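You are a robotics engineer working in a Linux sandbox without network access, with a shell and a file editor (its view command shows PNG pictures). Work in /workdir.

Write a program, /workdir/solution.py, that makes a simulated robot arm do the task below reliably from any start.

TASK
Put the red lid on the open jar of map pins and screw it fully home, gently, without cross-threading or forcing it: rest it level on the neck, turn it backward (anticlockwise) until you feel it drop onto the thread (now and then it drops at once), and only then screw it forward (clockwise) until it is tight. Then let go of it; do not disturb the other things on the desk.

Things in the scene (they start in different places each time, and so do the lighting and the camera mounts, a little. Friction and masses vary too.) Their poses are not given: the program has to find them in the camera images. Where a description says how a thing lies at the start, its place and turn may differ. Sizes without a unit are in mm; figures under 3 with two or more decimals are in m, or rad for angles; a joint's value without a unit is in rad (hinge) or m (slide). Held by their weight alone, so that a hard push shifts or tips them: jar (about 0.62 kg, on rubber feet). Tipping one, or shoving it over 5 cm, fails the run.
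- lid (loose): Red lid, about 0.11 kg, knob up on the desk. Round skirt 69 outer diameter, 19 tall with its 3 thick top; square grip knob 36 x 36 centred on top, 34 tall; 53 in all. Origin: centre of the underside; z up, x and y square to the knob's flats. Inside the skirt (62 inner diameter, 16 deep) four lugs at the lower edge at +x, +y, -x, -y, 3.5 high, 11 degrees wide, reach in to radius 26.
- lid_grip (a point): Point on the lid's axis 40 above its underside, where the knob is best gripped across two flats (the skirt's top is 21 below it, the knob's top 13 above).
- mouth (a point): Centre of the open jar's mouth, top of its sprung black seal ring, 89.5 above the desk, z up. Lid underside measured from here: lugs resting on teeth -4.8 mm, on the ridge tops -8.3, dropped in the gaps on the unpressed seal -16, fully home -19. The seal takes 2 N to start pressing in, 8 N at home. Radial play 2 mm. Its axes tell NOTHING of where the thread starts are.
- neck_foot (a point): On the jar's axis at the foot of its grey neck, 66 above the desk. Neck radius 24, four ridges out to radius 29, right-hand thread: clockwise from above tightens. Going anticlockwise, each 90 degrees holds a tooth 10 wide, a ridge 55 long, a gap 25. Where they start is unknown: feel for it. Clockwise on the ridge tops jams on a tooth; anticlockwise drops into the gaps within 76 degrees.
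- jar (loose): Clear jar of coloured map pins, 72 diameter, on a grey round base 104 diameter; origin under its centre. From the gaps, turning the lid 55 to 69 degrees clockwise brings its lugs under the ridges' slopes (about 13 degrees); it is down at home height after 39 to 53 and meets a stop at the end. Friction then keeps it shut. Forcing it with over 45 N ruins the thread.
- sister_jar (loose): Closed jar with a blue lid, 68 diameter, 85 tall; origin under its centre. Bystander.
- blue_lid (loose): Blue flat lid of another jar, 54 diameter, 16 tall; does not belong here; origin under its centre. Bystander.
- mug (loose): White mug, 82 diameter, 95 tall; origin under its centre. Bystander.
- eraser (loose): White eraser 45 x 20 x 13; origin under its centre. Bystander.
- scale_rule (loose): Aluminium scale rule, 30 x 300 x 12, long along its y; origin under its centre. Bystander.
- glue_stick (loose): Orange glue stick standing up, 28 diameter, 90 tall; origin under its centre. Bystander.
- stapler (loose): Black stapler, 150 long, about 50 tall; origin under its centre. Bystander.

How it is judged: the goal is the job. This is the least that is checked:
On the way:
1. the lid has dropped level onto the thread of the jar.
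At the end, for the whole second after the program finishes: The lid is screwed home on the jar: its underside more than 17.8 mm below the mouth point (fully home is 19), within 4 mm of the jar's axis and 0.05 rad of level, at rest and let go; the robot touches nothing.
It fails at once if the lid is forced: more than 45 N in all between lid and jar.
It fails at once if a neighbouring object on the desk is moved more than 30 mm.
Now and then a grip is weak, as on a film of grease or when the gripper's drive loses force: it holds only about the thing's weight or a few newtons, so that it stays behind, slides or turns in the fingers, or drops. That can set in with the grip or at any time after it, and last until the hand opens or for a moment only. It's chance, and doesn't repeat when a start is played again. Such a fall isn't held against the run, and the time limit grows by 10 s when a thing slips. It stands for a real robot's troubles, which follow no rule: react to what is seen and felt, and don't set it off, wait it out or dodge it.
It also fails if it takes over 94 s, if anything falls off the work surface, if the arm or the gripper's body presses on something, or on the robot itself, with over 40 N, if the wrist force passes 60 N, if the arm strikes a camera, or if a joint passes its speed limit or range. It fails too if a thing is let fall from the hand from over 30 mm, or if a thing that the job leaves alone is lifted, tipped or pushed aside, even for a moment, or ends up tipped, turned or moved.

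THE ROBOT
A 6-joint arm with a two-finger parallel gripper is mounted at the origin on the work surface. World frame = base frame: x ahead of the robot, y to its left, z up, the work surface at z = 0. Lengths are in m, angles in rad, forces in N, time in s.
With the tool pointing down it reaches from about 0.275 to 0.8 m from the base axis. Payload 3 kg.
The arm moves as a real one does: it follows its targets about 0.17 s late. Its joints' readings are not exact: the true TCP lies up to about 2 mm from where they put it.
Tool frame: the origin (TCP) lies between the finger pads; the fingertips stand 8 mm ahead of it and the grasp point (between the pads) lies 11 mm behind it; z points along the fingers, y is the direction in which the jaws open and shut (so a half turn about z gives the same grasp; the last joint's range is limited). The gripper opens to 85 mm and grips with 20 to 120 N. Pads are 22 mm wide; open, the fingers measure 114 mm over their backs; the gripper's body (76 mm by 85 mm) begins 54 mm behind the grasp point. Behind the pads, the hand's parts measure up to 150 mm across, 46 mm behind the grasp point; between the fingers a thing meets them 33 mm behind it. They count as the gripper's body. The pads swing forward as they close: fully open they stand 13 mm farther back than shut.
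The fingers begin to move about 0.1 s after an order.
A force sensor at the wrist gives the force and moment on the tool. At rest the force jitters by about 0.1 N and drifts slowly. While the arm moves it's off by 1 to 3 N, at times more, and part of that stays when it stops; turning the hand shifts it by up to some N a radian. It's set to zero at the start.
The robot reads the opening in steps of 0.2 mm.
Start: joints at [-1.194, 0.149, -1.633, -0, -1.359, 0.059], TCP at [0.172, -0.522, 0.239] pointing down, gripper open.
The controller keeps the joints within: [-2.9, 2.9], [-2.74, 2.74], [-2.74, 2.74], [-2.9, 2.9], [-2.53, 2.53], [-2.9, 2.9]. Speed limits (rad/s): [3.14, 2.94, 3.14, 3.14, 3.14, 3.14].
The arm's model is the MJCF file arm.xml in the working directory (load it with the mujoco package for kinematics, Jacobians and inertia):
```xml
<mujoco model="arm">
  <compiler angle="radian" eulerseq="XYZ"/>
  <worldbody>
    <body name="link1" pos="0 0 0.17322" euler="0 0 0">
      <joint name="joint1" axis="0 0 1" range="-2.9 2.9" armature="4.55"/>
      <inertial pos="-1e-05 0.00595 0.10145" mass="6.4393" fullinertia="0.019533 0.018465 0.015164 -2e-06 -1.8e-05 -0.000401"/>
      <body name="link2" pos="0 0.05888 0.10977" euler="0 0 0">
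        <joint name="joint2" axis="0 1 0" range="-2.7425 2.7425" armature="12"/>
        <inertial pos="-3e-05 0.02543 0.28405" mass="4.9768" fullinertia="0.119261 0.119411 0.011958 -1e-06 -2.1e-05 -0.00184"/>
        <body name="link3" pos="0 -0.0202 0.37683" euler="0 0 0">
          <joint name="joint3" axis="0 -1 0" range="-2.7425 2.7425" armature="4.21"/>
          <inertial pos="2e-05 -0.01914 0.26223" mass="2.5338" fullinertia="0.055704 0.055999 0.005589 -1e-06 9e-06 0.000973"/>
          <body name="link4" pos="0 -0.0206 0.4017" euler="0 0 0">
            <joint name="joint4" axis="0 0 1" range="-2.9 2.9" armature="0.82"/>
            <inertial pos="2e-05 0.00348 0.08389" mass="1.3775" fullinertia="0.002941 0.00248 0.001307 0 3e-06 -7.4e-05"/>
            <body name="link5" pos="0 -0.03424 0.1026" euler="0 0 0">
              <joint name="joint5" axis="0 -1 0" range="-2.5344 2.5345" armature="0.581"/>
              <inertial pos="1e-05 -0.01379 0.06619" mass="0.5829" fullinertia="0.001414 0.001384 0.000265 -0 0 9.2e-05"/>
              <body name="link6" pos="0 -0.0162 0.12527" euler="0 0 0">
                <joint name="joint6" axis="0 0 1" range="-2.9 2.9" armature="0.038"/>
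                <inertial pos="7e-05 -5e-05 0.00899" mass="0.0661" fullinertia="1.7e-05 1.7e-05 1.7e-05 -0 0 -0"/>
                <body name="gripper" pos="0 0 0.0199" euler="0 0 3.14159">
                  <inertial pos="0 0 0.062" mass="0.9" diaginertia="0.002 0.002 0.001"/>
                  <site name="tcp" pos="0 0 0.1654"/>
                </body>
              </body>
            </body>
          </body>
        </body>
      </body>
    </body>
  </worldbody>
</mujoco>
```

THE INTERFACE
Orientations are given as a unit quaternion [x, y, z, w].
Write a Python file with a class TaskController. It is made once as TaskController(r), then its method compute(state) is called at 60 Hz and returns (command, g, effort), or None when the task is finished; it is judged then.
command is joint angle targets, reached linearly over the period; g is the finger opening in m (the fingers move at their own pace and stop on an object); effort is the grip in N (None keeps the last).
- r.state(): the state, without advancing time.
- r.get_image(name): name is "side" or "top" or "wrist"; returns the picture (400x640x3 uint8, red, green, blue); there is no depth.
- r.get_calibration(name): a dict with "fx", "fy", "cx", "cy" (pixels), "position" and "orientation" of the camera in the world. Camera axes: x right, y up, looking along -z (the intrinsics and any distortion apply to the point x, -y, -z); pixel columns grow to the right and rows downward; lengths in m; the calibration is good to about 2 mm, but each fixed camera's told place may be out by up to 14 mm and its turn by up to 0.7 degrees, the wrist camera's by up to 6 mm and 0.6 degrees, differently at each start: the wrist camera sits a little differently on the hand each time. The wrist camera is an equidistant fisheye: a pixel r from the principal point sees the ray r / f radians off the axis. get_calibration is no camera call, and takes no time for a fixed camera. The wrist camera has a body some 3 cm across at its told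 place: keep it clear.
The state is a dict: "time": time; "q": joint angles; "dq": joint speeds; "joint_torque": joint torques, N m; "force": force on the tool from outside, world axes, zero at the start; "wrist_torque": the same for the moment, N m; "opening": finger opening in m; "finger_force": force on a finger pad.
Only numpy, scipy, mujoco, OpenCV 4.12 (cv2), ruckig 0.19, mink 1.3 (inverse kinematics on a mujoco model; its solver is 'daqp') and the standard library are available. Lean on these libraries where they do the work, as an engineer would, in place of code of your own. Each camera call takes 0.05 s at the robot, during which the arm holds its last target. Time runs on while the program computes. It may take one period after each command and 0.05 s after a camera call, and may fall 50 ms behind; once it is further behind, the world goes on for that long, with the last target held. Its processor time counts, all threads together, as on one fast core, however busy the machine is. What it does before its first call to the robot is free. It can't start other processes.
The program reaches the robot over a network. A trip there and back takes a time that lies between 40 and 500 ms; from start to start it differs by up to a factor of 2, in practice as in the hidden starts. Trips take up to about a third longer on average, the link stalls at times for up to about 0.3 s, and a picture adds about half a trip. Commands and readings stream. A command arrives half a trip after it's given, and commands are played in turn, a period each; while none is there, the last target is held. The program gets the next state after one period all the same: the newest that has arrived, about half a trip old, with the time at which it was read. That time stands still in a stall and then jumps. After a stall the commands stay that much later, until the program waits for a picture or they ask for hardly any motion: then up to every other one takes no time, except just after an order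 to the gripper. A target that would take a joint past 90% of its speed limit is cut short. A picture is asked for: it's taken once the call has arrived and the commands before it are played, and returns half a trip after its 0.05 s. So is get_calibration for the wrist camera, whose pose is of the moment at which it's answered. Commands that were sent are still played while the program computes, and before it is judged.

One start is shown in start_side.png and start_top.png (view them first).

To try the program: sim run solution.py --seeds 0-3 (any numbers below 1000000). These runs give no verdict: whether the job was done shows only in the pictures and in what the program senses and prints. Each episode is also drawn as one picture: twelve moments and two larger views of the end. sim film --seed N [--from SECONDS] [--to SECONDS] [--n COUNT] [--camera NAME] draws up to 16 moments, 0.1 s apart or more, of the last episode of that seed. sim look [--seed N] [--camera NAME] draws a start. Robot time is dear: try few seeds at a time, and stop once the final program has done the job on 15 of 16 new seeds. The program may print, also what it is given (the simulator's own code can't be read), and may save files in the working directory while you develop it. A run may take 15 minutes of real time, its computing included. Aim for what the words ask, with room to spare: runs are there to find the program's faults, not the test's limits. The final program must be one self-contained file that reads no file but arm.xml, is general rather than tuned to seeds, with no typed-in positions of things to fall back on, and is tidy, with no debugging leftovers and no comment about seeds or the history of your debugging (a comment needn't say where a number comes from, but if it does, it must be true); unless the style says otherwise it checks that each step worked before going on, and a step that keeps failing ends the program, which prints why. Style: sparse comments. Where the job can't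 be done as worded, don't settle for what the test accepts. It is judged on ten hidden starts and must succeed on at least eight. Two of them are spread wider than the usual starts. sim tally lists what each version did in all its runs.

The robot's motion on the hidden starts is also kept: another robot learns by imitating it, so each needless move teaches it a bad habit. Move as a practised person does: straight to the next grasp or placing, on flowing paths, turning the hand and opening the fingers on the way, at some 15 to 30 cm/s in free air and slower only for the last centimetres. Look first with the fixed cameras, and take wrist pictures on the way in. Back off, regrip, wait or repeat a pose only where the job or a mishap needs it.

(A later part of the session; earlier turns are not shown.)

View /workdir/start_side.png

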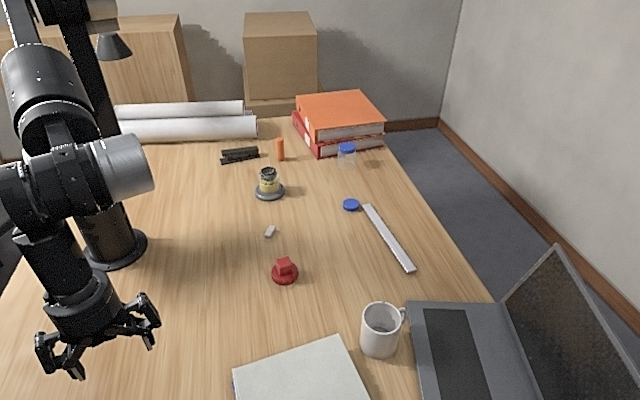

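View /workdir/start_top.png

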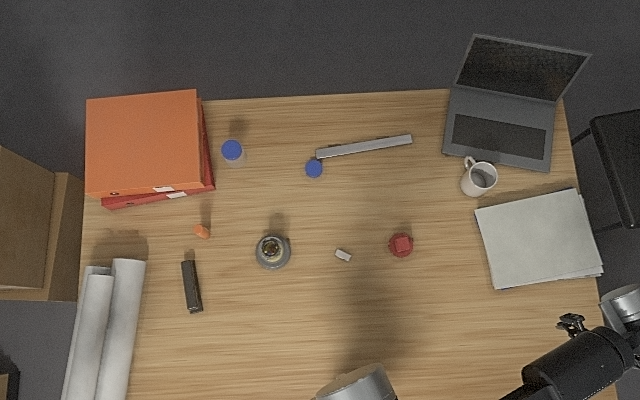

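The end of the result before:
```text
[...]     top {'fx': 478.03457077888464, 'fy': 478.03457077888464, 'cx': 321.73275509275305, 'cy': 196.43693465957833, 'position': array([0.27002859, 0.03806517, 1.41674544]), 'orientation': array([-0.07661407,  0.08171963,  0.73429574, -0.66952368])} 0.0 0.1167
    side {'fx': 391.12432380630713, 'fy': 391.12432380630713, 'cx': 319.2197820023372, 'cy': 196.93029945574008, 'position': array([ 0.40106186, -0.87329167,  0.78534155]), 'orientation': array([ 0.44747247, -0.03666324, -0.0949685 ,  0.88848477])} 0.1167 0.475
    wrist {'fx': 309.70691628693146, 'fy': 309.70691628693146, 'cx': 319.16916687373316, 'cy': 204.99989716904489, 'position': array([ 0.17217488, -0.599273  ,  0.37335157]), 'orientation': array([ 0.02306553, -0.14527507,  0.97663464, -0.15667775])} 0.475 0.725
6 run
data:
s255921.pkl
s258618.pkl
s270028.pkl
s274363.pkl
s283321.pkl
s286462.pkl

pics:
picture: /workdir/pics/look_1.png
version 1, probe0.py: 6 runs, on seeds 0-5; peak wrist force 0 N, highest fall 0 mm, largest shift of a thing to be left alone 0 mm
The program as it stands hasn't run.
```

```bash
cd /workdir; cat > m.py <<'E'
import pickle,glob,cv2,numpy as np
fs=sorted(glob.glob('data/s*.pkl'))
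for n in ('top','side'):
    im=[pickle.load(open(f,'rb'))[n][0][...,::-1] for f in fs]
    cv2.imwrite(f'pics/m_{n}.png',np.vstack([np.hstack(im[i:i+2]) for i in (0,2,4)]))
E
python m.py
```

View /workdir/pics/m_top.png

View /workdir/pics/m_side.png

View /workdir/pics/look_1.png

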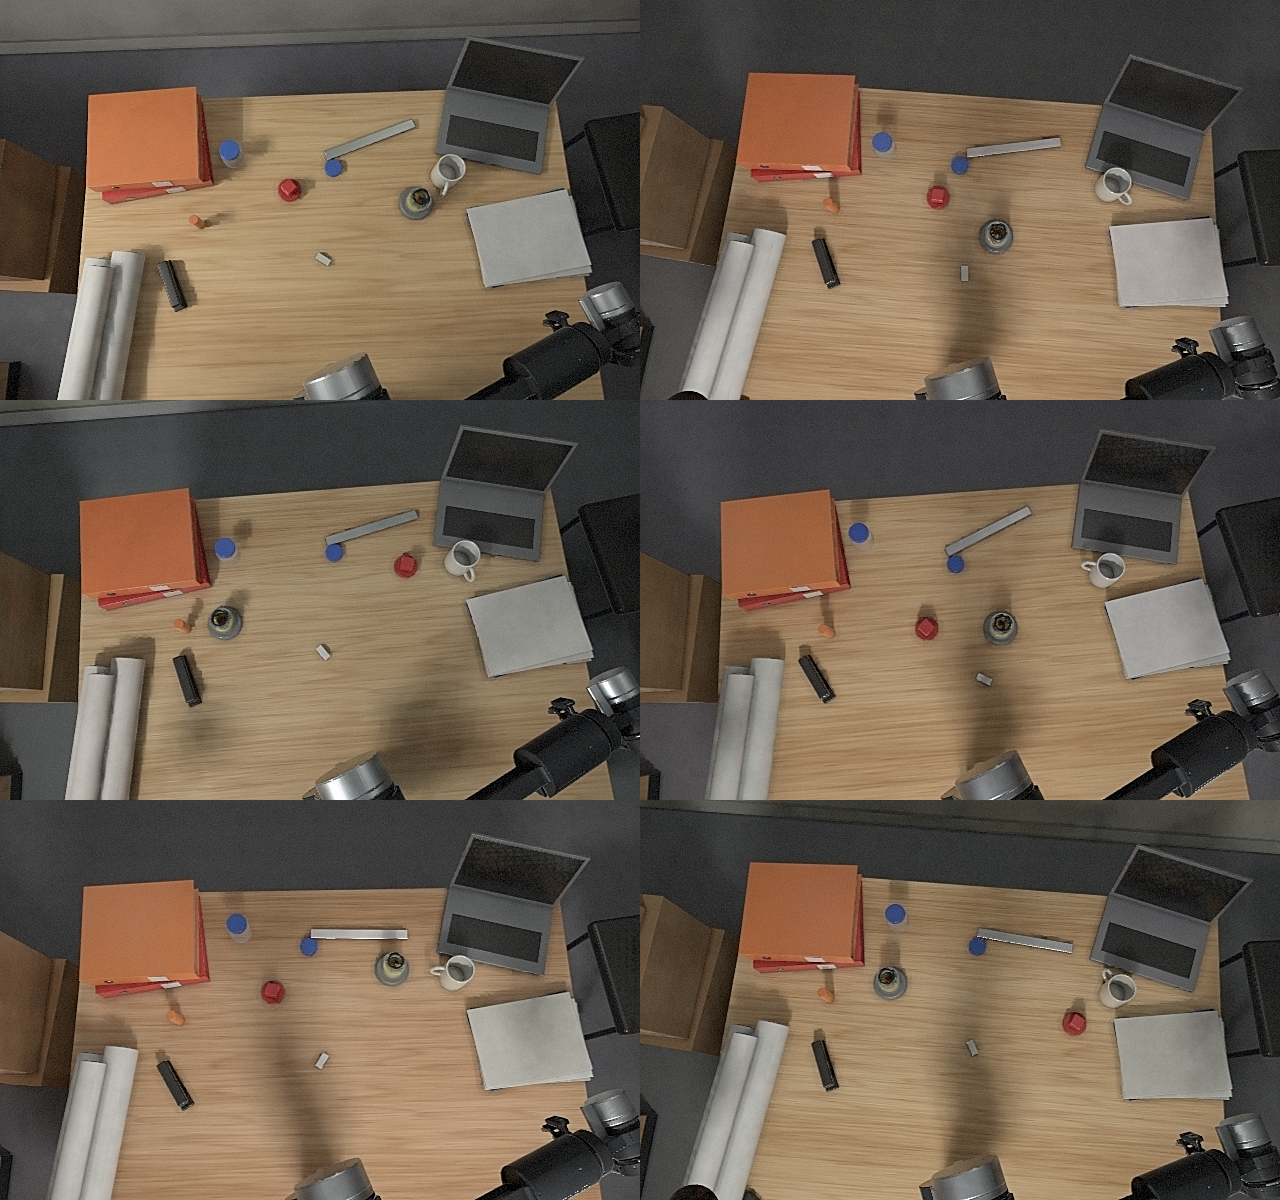

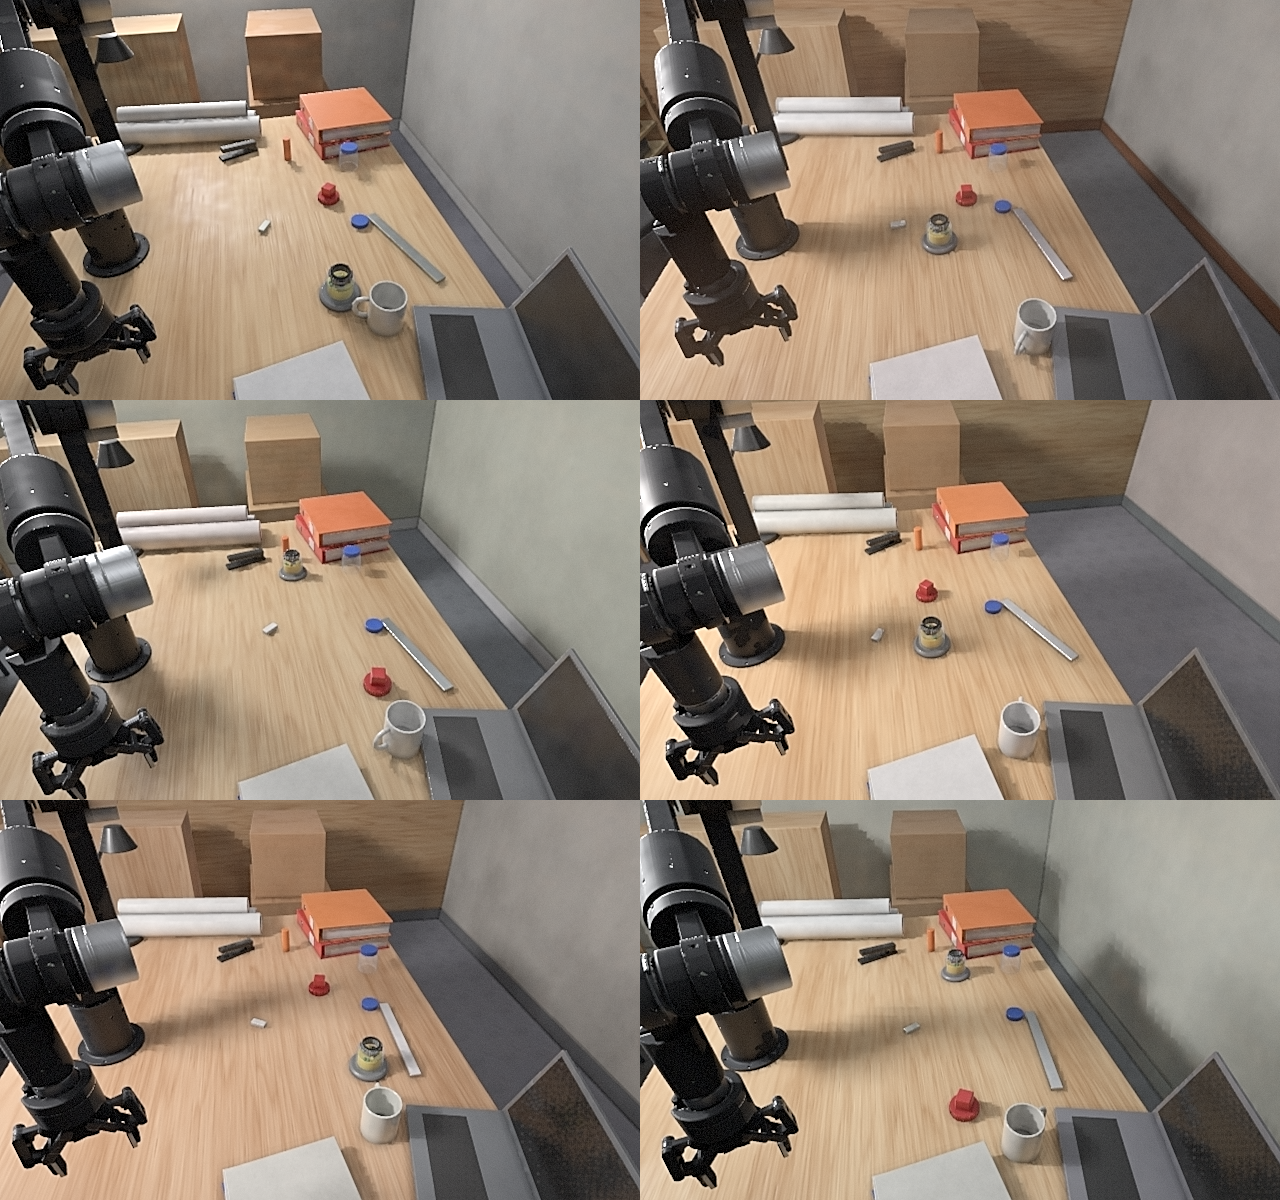

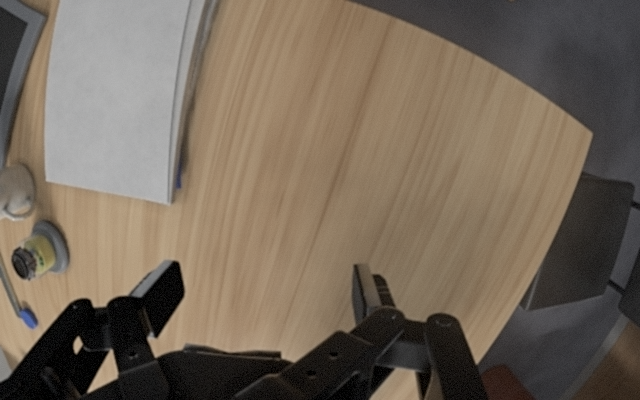

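```bash
cd /workdir; cat > g.py <<'E'
import pickle,glob,cv2,numpy as np,mujoco
from scipy.spatial.transform import Rotation as R
np.set_printoptions(precision=4,suppress=True)
m=mujoco.MjModel.from_xml_path('arm.xml');d=mujoco.MjData(m)
d.qpos[:]=[-1.19410278e+00,1.49604743e-01,-1.63353920e+00,7.98e-05,-1.35949806e+00,5.88933411e-02]
mujoco.mj_kinematics(m,d);p=d.site_xpos[0];M=d.site_xmat[0].reshape(3,3)
print(p,M)
fs=sorted(glob.glob('data/s*.pkl'))
rows=[]
for f in fs:
    D=pickle.load(open(f,'rb'));c=D['wrist'][1]
    print(M.T@(c['position']-p), (M.T@R.from_quat(c['orientation']).as_matrix()@np.diag([1,-1,-1])).T.ravel())
    im,c=D['top'];Rc=R.from_quat(c['orientation']).as_matrix()@np.diag([1,-1,-1])
    X,Y=np.meshgrid(np.arange(.85,.15,-.002),np.arange(.6,-.6,-.002),indexing='ij')
    P=(np.stack([X,Y,X*0+.01],-1)-c['position'])@Rc
    rows.append(cv2.remap(im,(P[...,0]/P[...,2]*c['fx']+c['cx']).astype('f4'),(P[...,1]/P[...,2]*c['fx']+c['cy']).astype('f4'),cv2.INTER_CUBIC)[...,::-1])
cv2.imwrite('pics/o.png',np.vstack([np.hstack(rows[i:i+2]) for i in (0,2,4)]))
D=pickle.load(open(fs[0],'rb'))
z=lambda im,x,y,h=40:cv2.resize(im[y-h:y+h,max(x-h,0):max(x-h,0)+2*h,::-1],(480,480),interpolation=cv2.INTER_CUBIC)
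cv2.imwrite('pics/z.png',np.vstack([np.hstack([z(D['top'][0],418,200),z(D['side'][0],340,288),z(D['wrist'][0],40,250)]),np.hstack([z(D['top'][0],289,189),z(D['side'][0],328,195),z(D['wrist'][0],370,290)])]))
E
python g.py
```

View /workdir/pics/o.png

View /workdir/pics/z.png

```text
[ 0.1718 -0.5222  0.2388] [[ 0.3125 -0.9499 -0.0003]
 [-0.9499 -0.3125  0.001 ]
 [-0.0011 -0.     -1.    ]]
[ 0.0732  0.0237 -0.1347] [ 0.0003  1.      0.0005 -0.957   0.0004 -0.29   -0.29   -0.0004  0.957 ]
[ 0.0732  0.0237 -0.1347] [ 0.0003  1.      0.0005 -0.957   0.0004 -0.29   -0.29   -0.0004  0.957 ]
[ 0.0732  0.0237 -0.1347] [ 0.0003  1.      0.0005 -0.957   0.0004 -0.29   -0.29   -0.0004  0.957 ]
[ 0.0732  0.0237 -0.1347] [ 0.0003  1.      0.0005 -0.957   0.0004 -0.29   -0.29   -0.0004  0.957 ]
[ 0.0732  0.0237 -0.1347] [ 0.0003  1.      0.0005 -0.957   0.0004 -0.29   -0.29   -0.0004  0.957 ]
[ 0.0732  0.0237 -0.1347] [ 0.0003  1.      0.0005 -0.957   0.0004 -0.29   -0.29   -0.0004  0.957 ]
```

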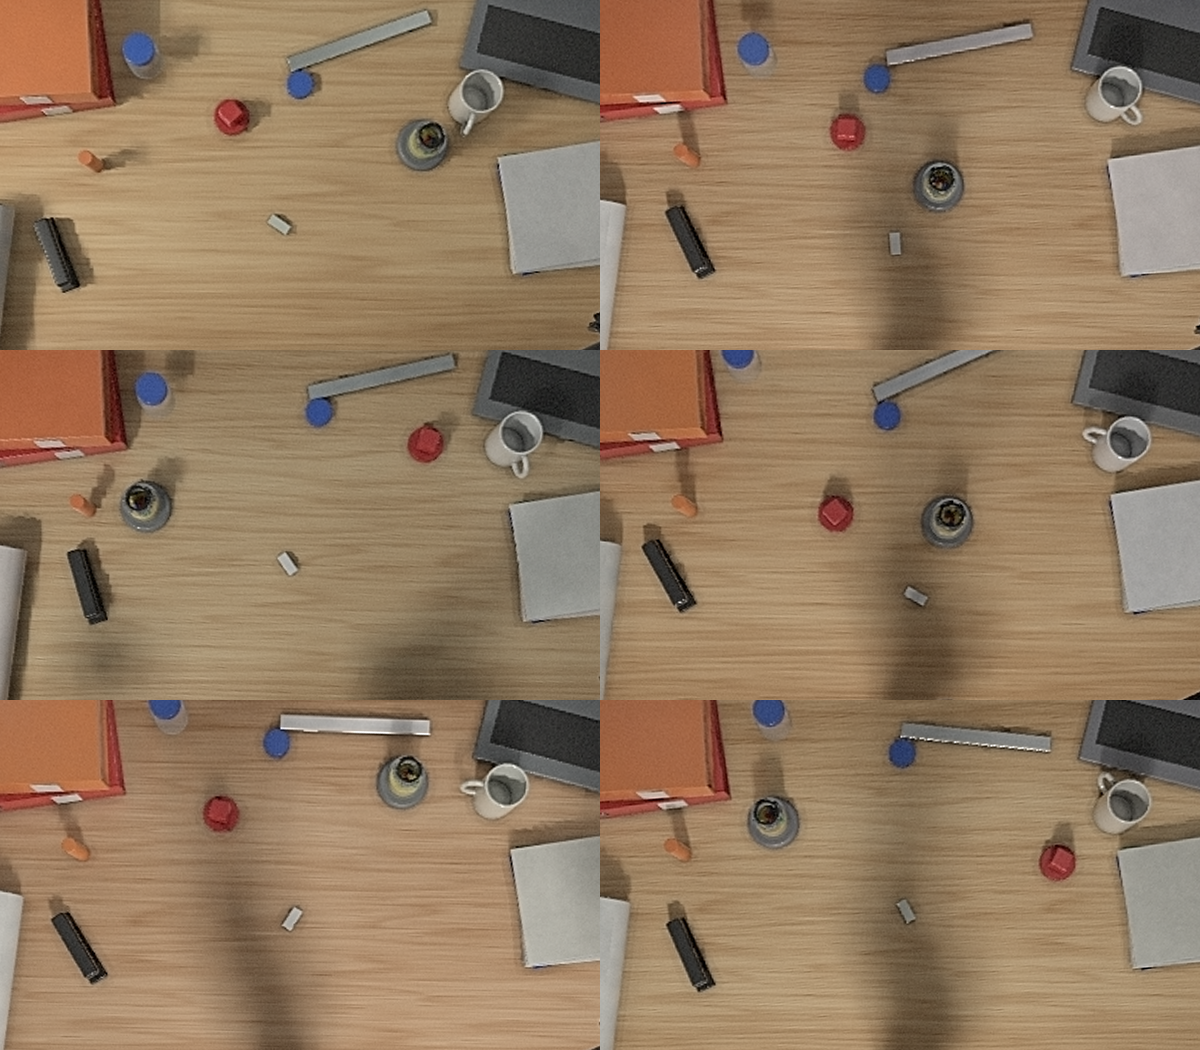

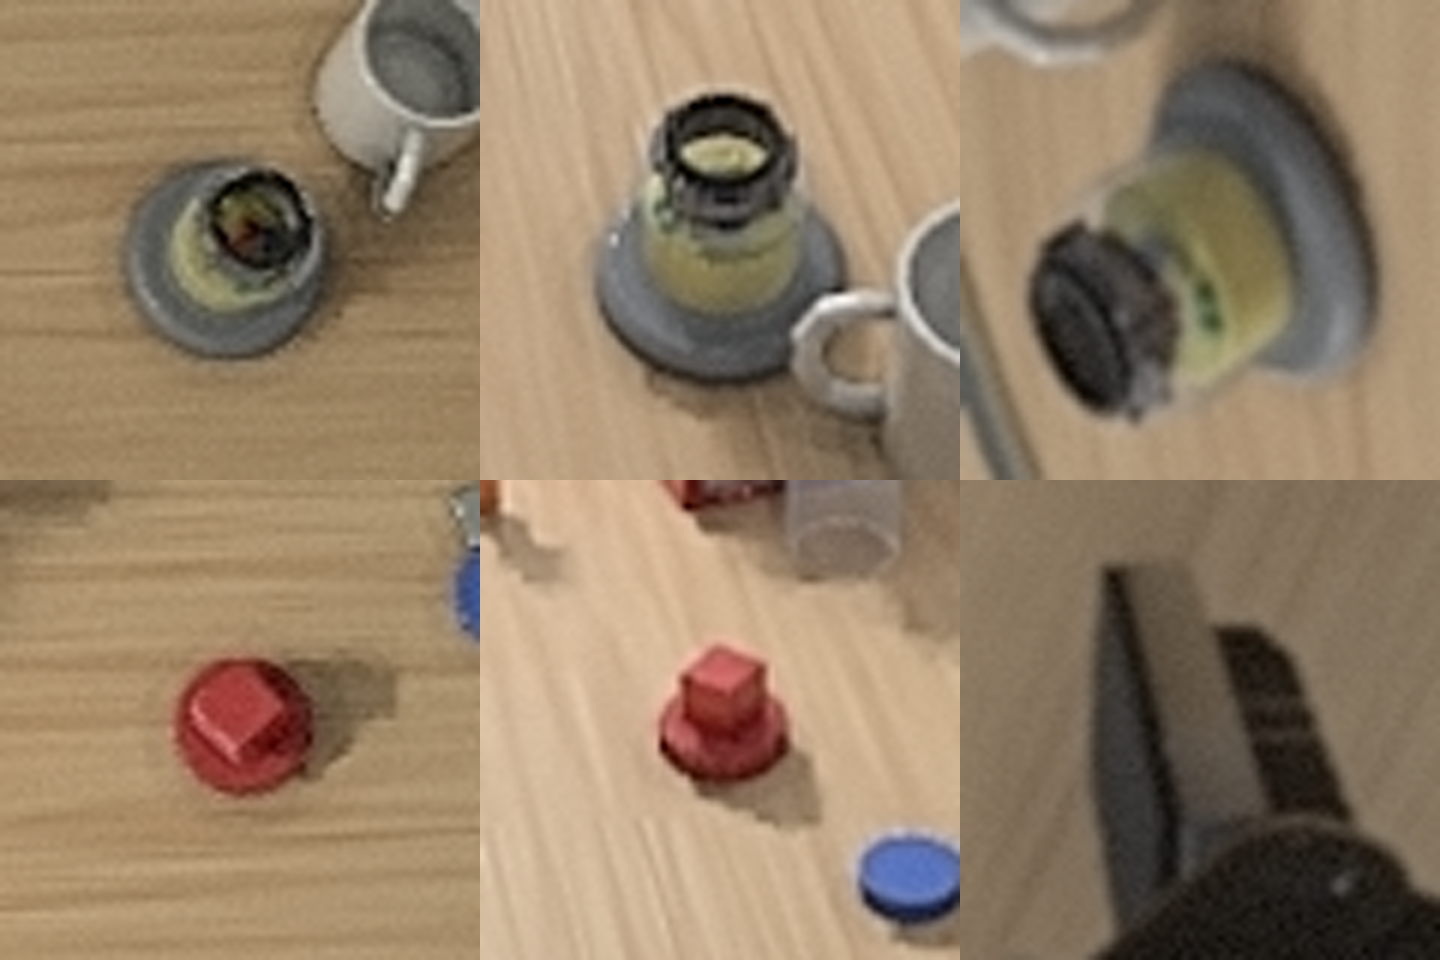

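```bash
cd /workdir; cat > core.py <<'E'
import cv2
import mink
import mujoco
import numpy as np
import ruckig
from scipy.interpolate import BSpline
from scipy.ndimage import map_coordinates
from scipy.optimize import least_squares
from scipy.spatial.transform import Rotation

cv2.setNumThreads(1)
DT = 1 / 60
UP = np.array([0.0, 0.0, 1.0])
SKIRT_R, SKIRT_H, KNOB_W, LID_H, GRIP_H = 0.0345, 0.019, 0.036, 0.053, 0.040
BASE_R, NECK_R, MOUTH_Z = 0.052, 0.024, 0.0895


class View:
    def __init__(self, image, lens, position, rotation, fisheye):
        self.image, self.lens, self.fisheye = image, lens, fisheye
        self.position, self.rotation = position, rotation
        self.focal = np.array([lens["fx"], lens["fy"]])
        self.centre = np.array([lens["cx"], lens["cy"]])

    def project(self, points):
        p = (points - self.position) @ self.rotation
        if self.fisheye:
            r = np.hypot(p[..., :1], p[..., 1:2]) + 1e-12
            return self.centre + self.focal * p[..., :2] * np.arctan2(r, p[..., 2:]) / r
        return self.centre + self.focal * p[..., :2] / np.maximum(p[..., 2:], 1e-6)

    def on_plane(self, pixel, z):
        u = (np.asarray(pixel) - self.centre) / self.focal
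        r = np.linalg.norm(u) + 1e-12
        ray = self.rotation @ (np.r_[u * np.sin(r) / r, np.cos(r)] if self.fisheye else np.r_[u, 1])
        return self.position + ray * (z - self.position[2]) / ray[2]


def optical_axes(cal):
    return Rotation.from_quat(cal["orientation"]).as_matrix() * [1, -1, -1]


def redness(image):
    r, g, b = cv2.split(image.astype(np.float32))
    return (r - g - 1.5 * np.abs(g - b)) / (r + 15)


def spot_lid(view):
    mask = (cv2.GaussianBlur(redness(view.image), (0, 0), 0.8) > 0.25).astype(np.uint8)
    n, labels, stats, centres = cv2.connectedComponentsWithStats(mask)
    best = (0, None)
    a = np.linspace(0, 2 * np.pi, 24, endpoint=False)
    ring = np.c_[np.cos(a), np.sin(a), 0 * a]
    shape = np.vstack([ring * SKIRT_R, ring * SKIRT_R + UP * SKIRT_H, ring * 0.02 + UP * LID_H])
    for i in range(1, n):
        if stats[i, 4] < 60: continue
        p = view.on_plane(centres[i], 0.022) * [1, 1, 0]
        m = np.zeros_like(mask)
        cv2.fillConvexPoly(m, cv2.convexHull(np.round(view.project(shape + p)).astype(np.int32)), 1)
        both = np.count_nonzero(m[labels == i])
        s = both / (m.sum() + stats[i, 4] - both)
        if s > best[0]: best = (s, p)
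    return best


def spot_jar(view):
    cell = 0.003
    x, y = np.meshgrid(np.arange(0.0, 0.9, cell), np.arange(-0.8, 0.8, cell), indexing="ij")
    def plan(z):
        px = view.project(np.dstack([x, y, np.full_like(x, z)])).astype(np.float32)
        return cv2.remap(cv2.GaussianBlur(view.image, (0, 0), 0.7), px, None, cv2.INTER_LINEAR).astype(np.float32)
    def share(mask, inner, outer):
        k = np.arange(-25, 26) * cell
        r = np.hypot(*np.meshgrid(k, k))
        ring = ((r >= inner) & (r <= outer)).astype(np.float32)
        return cv2.filter2D(mask.astype(np.float32), -1, ring / ring.sum())
    low, high = plan(0.008), plan(MOUTH_Z)
    warmth = (low[..., 0] - low[..., 2]) / (low[..., 0] + 10)
    wood = warmth > 0.22
    level = np.median(low[wood].mean(1))
    grey = ~wood & (low.mean(2) > 0.3 * level) & (low.mean(2) < 1.1 * level)
    score = share(grey, 0.039, 0.049) * share(wood, 0.057, 0.068) * share(high.mean(2) < 0.45 * level, 0.016, 0.025)
    i = np.unravel_index(score.argmax(), score.shape)
    s2=score.copy(); s2[max(i[0]-15,0):i[0]+15,max(i[1]-15,0):i[1]+15]=0
    return score[i], np.array([x[i], y[i], 0]), s2.max()


def hand_axes(yaw):
    c, s = np.cos(yaw), np.sin(yaw)
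    return np.array([[c, s, 0], [s, -c, 0], [0, 0, -1.0]])


class Arm:
    def __init__(self):
        self.model = mujoco.MjModel.from_xml_path("arm.xml")
        self.data = mujoco.MjData(self.model)
        self.config = mink.Configuration(self.model)
        self.task = mink.FrameTask("tcp", "site", position_cost=1.0, orientation_cost=0.3)

    def forward(self, q):
        self.data.qpos[:] = q
        mujoco.mj_kinematics(self.model, self.data)
        return self.data.site_xpos[0].copy(), self.data.site_xmat[0].reshape(3, 3).copy()

    def inverse(self, pose, q):
        self.config.update(q)
        self.task.set_target(mink.SE3.from_rotation_and_translation(mink.SO3.from_matrix(hand_axes(pose[3])), pose[:3]))
        for _ in range(2):
            self.config.integrate_inplace(mink.solve_ik(self.config, [self.task], DT, "daqp", damping=1e-8), DT)
        return self.config.q.copy()
E
cat > t1.py <<'E'
from core import *
import pickle,glob,time
np.set_printoptions(precision=4,suppress=True)
for f in sorted(glob.glob('data/s*.pkl')):
    D=pickle.load(open(f,'rb'))
    for n in('top','side'):
        im,c=D[n];v=View(im,c,c['position'],optical_axes(c),False)
        t=time.time();a=spot_lid(v);b=spot_jar(v);print(n,a,b,time.time()-t)
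A=Arm();q=np.array([-1.194, 0.149, -1.633, -0, -1.359, 0.059]);t=time.time()
for i in range(100):q=A.inverse(np.array([.172,-.522,.239,-1.25+i*.001]),q)
print(q,time.time()-t)
E
python t1.py
cat core.py > probe1.py; cat >> probe1.py <<'E'
import pickle
class TaskController:
    def __init__(s,r):
        s.arm=Arm(); s.r=r; s.st=r.state(); s.q=s.st['q'].copy()
        p,M=s.arm.forward(s.q); s.pose=np.r_[p,np.arctan2(M[1,0],M[0,0])]; s.g=.085
        s.job=s.run(); s.log=[]; s.pics=[]
    def compute(s,st):
        s.st=st
        try: next(s.job)
        except StopIteration:
            pickle.dump((s.log,s.pics),open('data/p%d.pkl'%s.id,'wb')); return None
        s.q=s.arm.inverse(s.pose,s.q); s.log.append((st,s.pose.copy(),s.q.copy()))
        return s.q,s.g,40
    def go(s,t):
        a=s.pose.copy(); t=np.array(t); T=max(.8,np.linalg.norm(t[:3]-a[:3])/.2); n=int(T*60)
        for i in range(1,n+1):
            u=i/n; s.pose=a+(t-a)*u**3*(10-15*u+6*u*u); yield
        for i in range(30): yield
        s.pics.append((s.r.get_image('wrist'),s.r.get_calibration('wrist'),s.r.state()))
    def run(s):
        c=s.r.get_calibration('top'); s.id=int(c['position'][0]*1e6)
        v=View(s.r.get_image('top'),c,c['position'],optical_axes(c),False)
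        L=spot_lid(v)[1]; J=spot_jar(v)[1]; print(L,J)
        yield from s.go([L[0]-.02,L[1],.17,0])
        yield from s.go([L[0],L[1],.12,0])
        s.g=.036
        yield from s.go([L[0],L[1],.16,0])
        yield from s.go([J[0]-.06,J[1],.15,0])
        yield from s.go([J[0],J[1],.15,0])
        yield from s.go([J[0],J[1],.15,.8])
        yield from s.go([J[0],J[1],.15,1.6])
E
sim run probe1.py --seeds 0-1
cat > m.py <<'E'
import pickle,glob,cv2,numpy as np
ims=[]
for f in sorted(glob.glob('data/p*.pkl')):
    P=pickle.load(open(f,'rb'))[1]
    ims.append(np.vstack([P[i][0][...,::-1] for i in (1,3,4)]))
cv2.imwrite('pics/w.png',np.hstack(ims))
E
python m.py
```

View /workdir/pics/w.png

```text
top (np.float64(0.8240343347639485), array([0.6137, 0.1363, 0.    ])) (np.float32(0.7114745), array([ 0.561, -0.245,  0.   ]), np.float32(0.30762446)) 0.06506490707397461
side (np.float64(0.7127192982456141), array([0.6272, 0.0921, 0.    ])) (np.float32(0.58500415), array([ 0.573, -0.284,  0.   ]), np.float32(0.25179437)) 0.05383014678955078
top (np.float64(0.8559139784946237), array([0.5835, 0.1051, 0.    ])) (np.float32(0.66934586), array([ 0.48 , -0.077,  0.   ]), np.float32(0.5419522)) 0.04667258262634277
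side (np.float64(0.6805555555555556), array([0.5875, 0.096 , 0.    ])) (np.float32(0.44562584), array([ 0.   , -0.038,  0.   ]), np.float32(0.29706255)) 0.046639442443847656
top (np.float64(0.8138075313807531), array([ 0.6594, -0.2485,  0.    ])) (np.float32(0.58333325), array([0.54, 0.31, 0.  ]), np.float32(0.5407176)) 0.0473787784576416
side (np.float64(0.8022130013831259), array([ 0.6627, -0.2504,  0.    ])) (np.float32(0.25718358), array([0.534, 0.322, 0.   ]), np.float32(0.22670577)) 0.046663522720336914
top (np.float64(0.867237687366167), array([0.521 , 0.1283, 0.    ])) (np.float32(0.7587074), array([ 0.507, -0.092,  0.   ]), np.float32(0.44612035)) 0.04661130905151367
side (np.float64(0.7404063205417607), array([0.5181, 0.132 , 0.    ])) (np.float32(0.481849), array([ 0.504, -0.089,  0.   ]), np.float32(0.24188669)) 0.046217918395996094
top (np.float64(0.864693446088795), array([0.6197, 0.1572, 0.    ])) (np.float32(0.5294253), array([ 0.687, -0.206,  0.   ]), np.float32(0.49681258)) 0.046996116638183594
side (np.float64(0.7732696897374701), array([0.6046, 0.1473, 0.    ])) (np.float32(0.32929432), array([ 0.675, -0.212,  0.   ]), np.float32(0.2769099)) 0.0485224723815918
top (np.float64(0.85), array([ 0.5237, -0.312 ,  0.    ])) (np.float32(0.6551413), array([0.609, 0.256, 0.   ]), np.float32(0.4757231)) 0.04748392105102539
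side (np.float64(0.8057803468208092), array([ 0.5268, -0.3104,  0.    ])) (np.float32(0.2373536), array([0.03 , 0.238, 0.   ]), np.float32(0.23517811)) 0.04510068893432617
[-1.1936  0.1482 -1.6346 -0.     -1.3588 -0.0426] 0.02446722984313965
seed 0: ran (15.97 s)
  peaks (forces smoothed over 0.04 s; joint_speed as a share of its limit): {'wrist_N': 0.76, 'joint_speed': 0.52}
  printed:
    [0.61969404 0.1572053  0.        ] [ 0.687 -0.206  0.   ]
seed 1: ran (16.06 s)
  peaks (forces smoothed over 0.04 s; joint_speed as a share of its limit): {'wrist_N': 0.72, 'joint_speed': 0.53}
  printed:
    [0.61373857 0.13628861 0.        ] [ 0.561 -0.245  0.   ]
seed 0 drawn, picture: /workdir/pics/film_8_0.png
seed 1 drawn, picture: /workdir/pics/film_8_1.png
2 run
```

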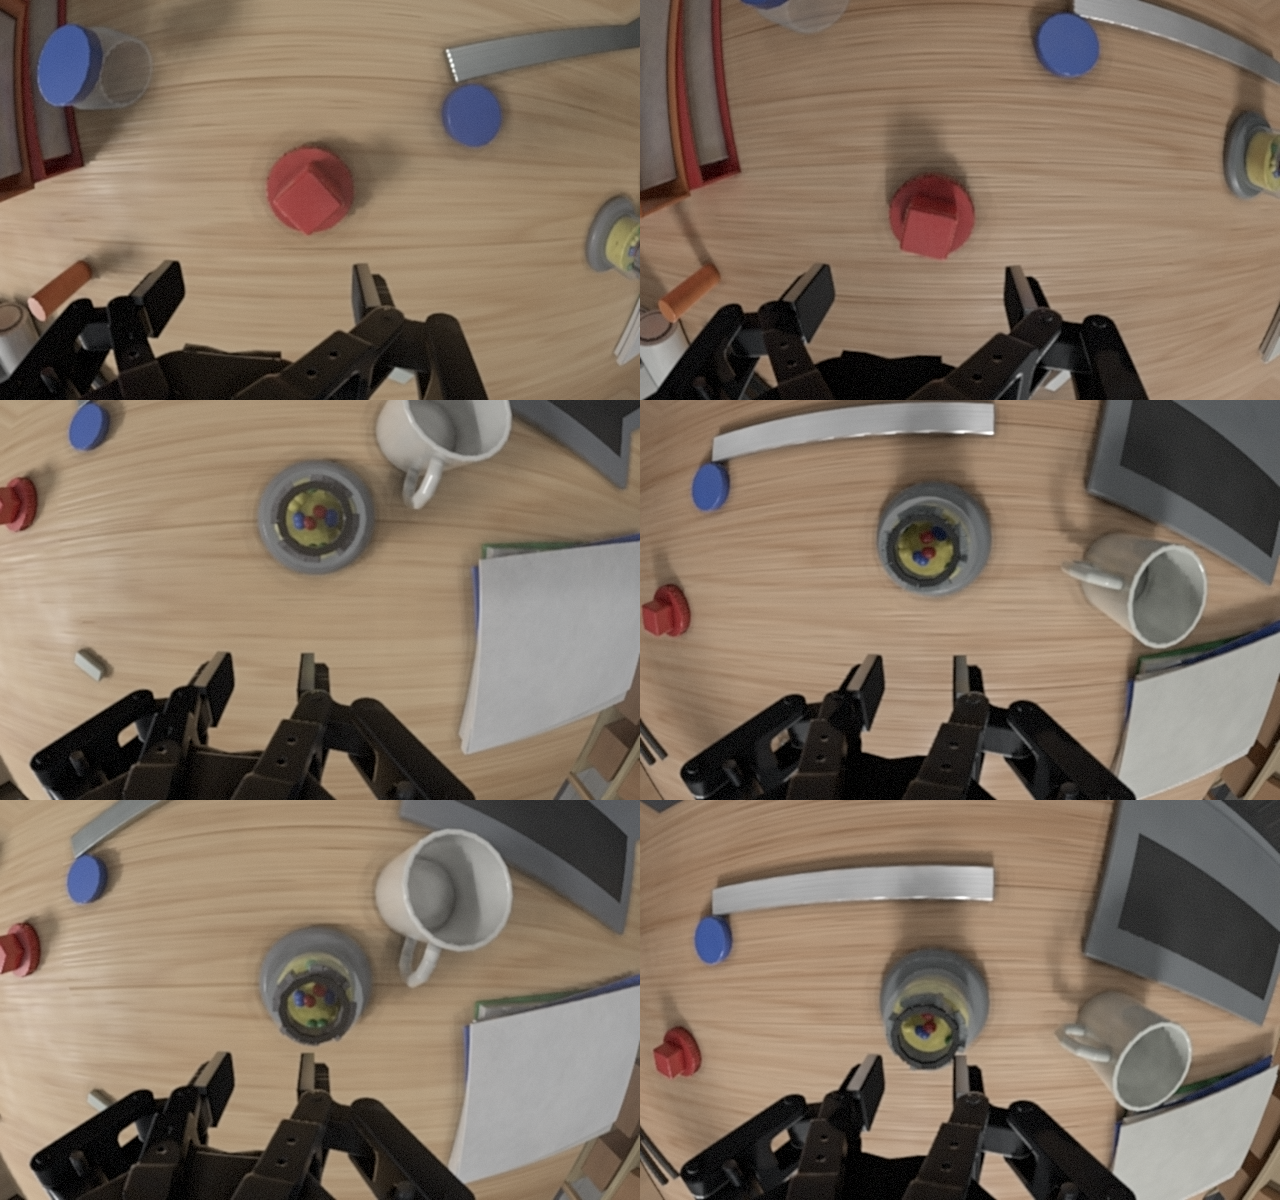

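```bash
cd /workdir; cat > m.py <<'E'
from core import *
import pickle,glob
np.set_printoptions(precision=3,suppress=True,linewidth=170)
rows=[];A=Arm()
z=lambda im,x,y,h=75:cv2.resize(im[y-h:y+h,x-h:x+h,::-1],(480,480),interpolation=cv2.INTER_CUBIC)
for f,c in zip(sorted(glob.glob('data/p*.pkl')),[[(310,190),(316,117),(316,185)],[(292,216),(294,140),(294,208)]]):
    log,P=pickle.load(open(f,'rb'))
    rows.append(np.hstack([z(P[i][0],*cc) for i,cc in zip((1,3,4),c)]))
for st,pose,q in log[::12]:
    p,M=A.forward(st['q']);print('%.2f'%st['time'],pose,(p-pose[:3])*1e3,st['force'],st['wrist_torque'],st['opening'])
cv2.imwrite('pics/z.png',np.vstack(rows))
E
python m.py; python -c "import matplotlib; print(matplotlib.__version__)"
```

View /workdir/pics/z.png

```text
0.00 [ 0.172 -0.522  0.239 -1.253] [-0. -0.  0.] [0. 0. 0.] [-0.    -0.001  0.001] 0.08536
0.27 [ 0.172 -0.521  0.239 -1.251] [-0.618 -0.978  0.095] [-0.019 -0.058 -0.024] [-0.009  0.022  0.006] 0.085166
0.50 [ 0.176 -0.516  0.238 -1.241] [-4.062 -6.45   0.647] [-0.003 -0.097  0.039] [-0.008 -0.007  0.005] 0.084972
0.69 [ 0.184 -0.503  0.237 -1.217] [-11.399 -17.154   1.844] [-0.824  0.063 -0.117] [-0.002  0.019  0.003] 0.084972
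0.90 [ 0.198 -0.481  0.235 -1.177] [-18.128 -28.115   2.75 ] [-0.639 -0.281 -0.392] [0.    0.02  0.006] 0.084972
1.10 [ 0.218 -0.45   0.231 -1.119] [-25.983 -41.18    4.127] [-0.706 -0.175 -0.342] [-0.019  0.026  0.013] 0.084972
1.30 [ 0.243 -0.409  0.227 -1.044] [-34.204 -54.499   5.51 ] [-1.998 -0.197 -0.182] [-0.012  0.049  0.009] 0.084972
1.50 [ 0.274 -0.36   0.222 -0.953] [-42.034 -67.036   6.84 ] [-1.496  0.825 -0.134] [0.008 0.061 0.017] 0.084972
1.71 [ 0.309 -0.304  0.217 -0.85 ] [-47.343 -75.578   7.779] [-1.849  0.15  -0.333] [-0.001  0.088 -0.001] 0.084972
1.91 [ 0.348 -0.243  0.21  -0.738] [-52.008 -83.248   8.688] [-2.672 -0.433 -0.144] [0.001 0.117 0.017] 0.084972
2.11 [ 0.387 -0.18   0.204 -0.622] [-54.653 -87.837   9.339] [-3.69   0.068 -0.057] [-0.012  0.136  0.024] 0.084972
2.31 [ 0.427 -0.117  0.198 -0.506] [-54.954 -89.078  11.177] [-4.318  0.071  1.025] [-0.012  0.142  0.023] 0.084972
2.50 [ 0.465 -0.057  0.192 -0.394] [-58.659 -88.111   9.453] [-5.892 -0.802 -0.848] [-0.039  0.199  0.026] 0.084972
2.71 [ 0.5   -0.001  0.186 -0.292] [-53.264 -80.027   9.201] [-6.09  -0.662 -0.967] [-0.038  0.196  0.039] 0.084972
2.90 [ 0.531  0.048  0.181 -0.202] [-49.246 -73.515   8.995] [-6.172 -2.269  0.118] [-0.063  0.23   0.046] 0.084972
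3.10 [ 0.556  0.088  0.177 -0.128] [-42.082 -61.847   8.194] [-6.454 -1.429  0.21 ] [-0.063  0.227  0.052] 0.084972
3.31 [ 0.575  0.118  0.174 -0.072] [-32.526 -46.711   6.9  ] [-6.881 -3.402 -0.482] [-0.094  0.251  0.048] 0.084972
3.50 [ 0.588  0.139  0.172 -0.033] [-23.496 -33.93    5.734] [-7.349 -2.57  -0.697] [-0.093  0.258  0.063] 0.084972
3.70 [ 0.596  0.151  0.171 -0.011] [-14.778 -20.448   4.351] [-8.051 -3.513 -0.078] [-0.107  0.265  0.069] 0.084972
3.90 [ 0.599  0.156  0.17  -0.001] [-6.743 -9.647  1.645] [-7.93  -3.697 -0.658] [-0.12   0.259  0.058] 0.084972
4.11 [0.6   0.157 0.17  0.   ] [-1.871 -2.559  0.105] [-7.983 -3.664 -0.063] [-0.104  0.269  0.068] 0.084972
4.30 [0.6   0.157 0.17  0.   ] [-0.343 -0.394 -0.028] [-7.919 -3.774 -0.28 ] [-0.141  0.26   0.057] 0.084972
4.50 [0.6   0.157 0.17  0.   ] [-0.089 -0.122  0.049] [-8.129 -3.861 -0.425] [-0.155  0.266  0.061] 0.084972
4.88 [0.6   0.157 0.169 0.   ] [-0.337 -0.     0.805] [-8.333 -3.857 -0.423] [-0.129  0.278  0.069] 0.084972
5.08 [0.605 0.157 0.156 0.   ] [-5.535  0.001 12.812] [-8.285 -3.903 -0.032] [-0.131  0.285  0.075] 0.084972
5.28 [0.614 0.157 0.134 0.   ] [-10.726   1.215  24.079] [-8.01  -4.034 -0.02 ] [-0.135  0.273  0.059] 0.084972
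5.48 [0.619 0.157 0.121 0.   ] [-7.895  3.651 15.67 ] [-8.411 -3.661 -0.369] [-0.093  0.278  0.051] 0.084972
5.68 [0.62  0.157 0.12  0.   ] [-2.184  1.735  1.815] [-7.949 -3.865 -0.217] [-0.129  0.273  0.079] 0.084972
5.88 [0.62  0.157 0.12  0.   ] [-0.29   0.399  0.25 ] [-8.068 -3.632 -0.033] [-0.13   0.262  0.076] 0.084972
6.08 [0.62  0.157 0.12  0.   ] [0.029 0.076 0.297] [-8.156 -3.418 -0.285] [-0.116  0.277  0.051] 0.084972
6.44 [0.62  0.157 0.124 0.   ] [ 0.078  0.035 -3.844] [-8.19  -3.429 -0.434] [-0.106  0.282  0.077] 0.081674
6.65 [0.62  0.157 0.14  0.   ] [  1.282   0.407 -18.374] [-7.837 -3.497 -0.472] [-0.115  0.256  0.067] 0.05238
6.84 [0.62  0.157 0.156 0.   ] [ -0.485  -0.137 -23.528] [-8.084 -3.871 -0.581] [-0.128  0.287  0.07 ] 0.036084
7.04 [0.62  0.157 0.16  0.   ] [ 0.52   0.172 -7.477] [-8.249 -3.95   0.373] [-0.125  0.276  0.053] 0.036084
7.25 [0.62  0.157 0.16  0.   ] [ 0.213  0.078 -0.672] [-8.021 -3.509 -0.624] [-0.116  0.272  0.062] 0.036084
7.45 [0.62  0.157 0.16  0.   ] [-0.113 -0.025 -0.474] [-7.865 -3.788 -0.475] [-0.12   0.266  0.062] 0.036084
7.82 [0.62  0.157 0.16  0.   ] [-0.083  0.548 -0.319] [-7.753 -3.509 -0.512] [-0.129  0.27   0.045] 0.036084
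8.02 [0.62  0.145 0.16  0.   ] [-0.147 12.295  0.562] [-7.983 -3.659 -0.371] [-0.131  0.262  0.07 ] 0.036084
8.22 [0.621 0.109 0.159 0.   ] [ 1.74  37.517  4.713] [-8.414 -2.713  0.689] [-0.071  0.275  0.068] 0.036084
8.43 [0.622 0.051 0.157 0.   ] [-1.083 62.77   3.135] [-8.247 -3.382  0.158] [-0.07   0.256  0.062] 0.036084
8.61 [ 0.623 -0.021  0.155  0.   ] [-1.425 85.744  3.782] [-8.375 -3.96  -0.956] [-0.079  0.296  0.088] 0.036084
8.82 [ 0.625 -0.094  0.153  0.   ] [-1.308 86.725  4.635] [-8.091 -2.984 -1.094] [-0.114  0.269  0.072] 0.036084
9.02 [ 0.626 -0.154  0.151  0.   ] [-3.655 74.116  5.683] [-8.654 -3.897  0.056] [-0.141  0.3    0.082] 0.036084
9.22 [ 0.627 -0.191  0.15   0.   ] [-1.211 46.423  5.191] [-8.585 -4.257 -0.652] [-0.152  0.296  0.074] 0.036084
9.43 [ 0.627 -0.205  0.15   0.   ] [-1.226 18.938  4.002] [-8.466 -4.059  0.55 ] [-0.167  0.295  0.068] 0.036084
9.62 [ 0.627 -0.206  0.15   0.   ] [-0.489  3.069  0.981] [-7.712 -3.888  0.001] [-0.158  0.257  0.061] 0.036084
9.82 [ 0.627 -0.206  0.15   0.   ] [-0.157  0.704  0.164] [-8.077 -3.902 -0.099] [-0.111  0.267  0.073] 0.036084
10.03 [ 0.627 -0.206  0.15   0.   ] [0.045 0.426 0.117] [-8.327 -3.904 -0.146] [-0.129  0.281  0.065] 0.036084
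10.38 [ 0.632 -0.206  0.15   0.   ] [-4.947  0.077  0.002] [-8.27  -3.873  0.145] [-0.136  0.276  0.073] 0.036084
10.59 [ 0.655 -0.206  0.15   0.   ] [-23.339  -1.101   0.548] [-8.576 -3.402  0.126] [-0.119  0.306  0.068] 0.036084
10.78 [ 0.679 -0.206  0.15   0.   ] [-30.116  -5.333   0.973] [-9.076 -4.25   0.078] [-0.131  0.292  0.077] 0.036084
10.99 [ 0.687 -0.206  0.15   0.   ] [-12.763  -6.162   0.208] [-7.844 -3.67  -0.455] [-0.12   0.245  0.07 ] 0.036084
11.18 [ 0.687 -0.206  0.15   0.   ] [-2.595 -4.247 -0.825] [-8.348 -3.681 -0.739] [-0.14   0.256  0.087] 0.036084
11.38 [ 0.687 -0.206  0.15   0.   ] [-0.723 -1.126 -0.012] [-8.672 -3.74  -0.242] [-0.118  0.29   0.069] 0.036084
11.76 [ 0.687 -0.206  0.15   0.008] [0.047 0.024 0.514] [-8.3   -3.698 -0.199] [-0.121  0.281  0.062] 0.036084
11.96 [ 0.687 -0.206  0.15   0.193] [-0.022  0.057 -0.197] [-7.721 -3.87  -0.46 ] [-0.118  0.289  0.045] 0.036084
12.17 [ 0.687 -0.206  0.15   0.552] [-0.073  0.071 -0.479] [-9.004 -5.163 -0.902] [-0.175  0.295  0.086] 0.036084
12.37 [ 0.687 -0.206  0.15   0.78 ] [-0.075  0.067 -0.478] [-9.213 -7.08  -0.492] [-0.255  0.328  0.099] 0.036084
12.56 [ 0.687 -0.206  0.15   0.8  ] [-0.073  0.071 -0.475] [-9.114 -8.478 -0.179] [-0.303  0.302  0.127] 0.036084
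12.77 [ 0.687 -0.206  0.15   0.8  ] [-0.07   0.073 -0.473] [-8.799 -9.327 -0.068] [-0.306  0.302  0.131] 0.036084
12.96 [ 0.687 -0.206  0.15   0.8  ] [-0.074  0.068 -0.476] [-8.558 -9.68   0.019] [-0.327  0.29   0.112] 0.036084
13.35 [ 0.687 -0.206  0.15   0.866] [-0.075  0.071 -0.48 ] [-8.609 -9.712  0.078] [-0.339  0.287  0.11 ] 0.036084
13.55 [ 0.687 -0.206  0.15   1.169] [-0.073  0.07  -0.477] [-8.794 -9.796 -0.306] [-0.333  0.286  0.121] 0.036084
13.74 [ 0.687 -0.206  0.15   1.499] [-0.074  0.072 -0.476] [ -8.203 -11.671   0.109] [-0.396  0.271  0.134] 0.036084
13.95 [ 0.687 -0.206  0.15   1.6  ] [-0.072  0.071 -0.475] [ -7.145 -13.465   0.254] [-0.458  0.22   0.151] 0.036084
14.15 [ 0.687 -0.206  0.15   1.6  ] [-0.073  0.073 -0.476] [ -5.344 -13.615  -0.239] [-0.454  0.173  0.152] 0.036084
14.36 [ 0.687 -0.206  0.15   1.6  ] [-0.074  0.068 -0.475] [ -5.238 -14.243  -0.216] [-0.478  0.169  0.157] 0.036084
Traceback (most recent call last):
  File "<string>", line 1, in <module>
    import matplotlib; print(matplotlib.__version__)
    ^^^^^^^^^^^^^^^^^
ModuleNotFoundError: No module named 'matplotlib'
```

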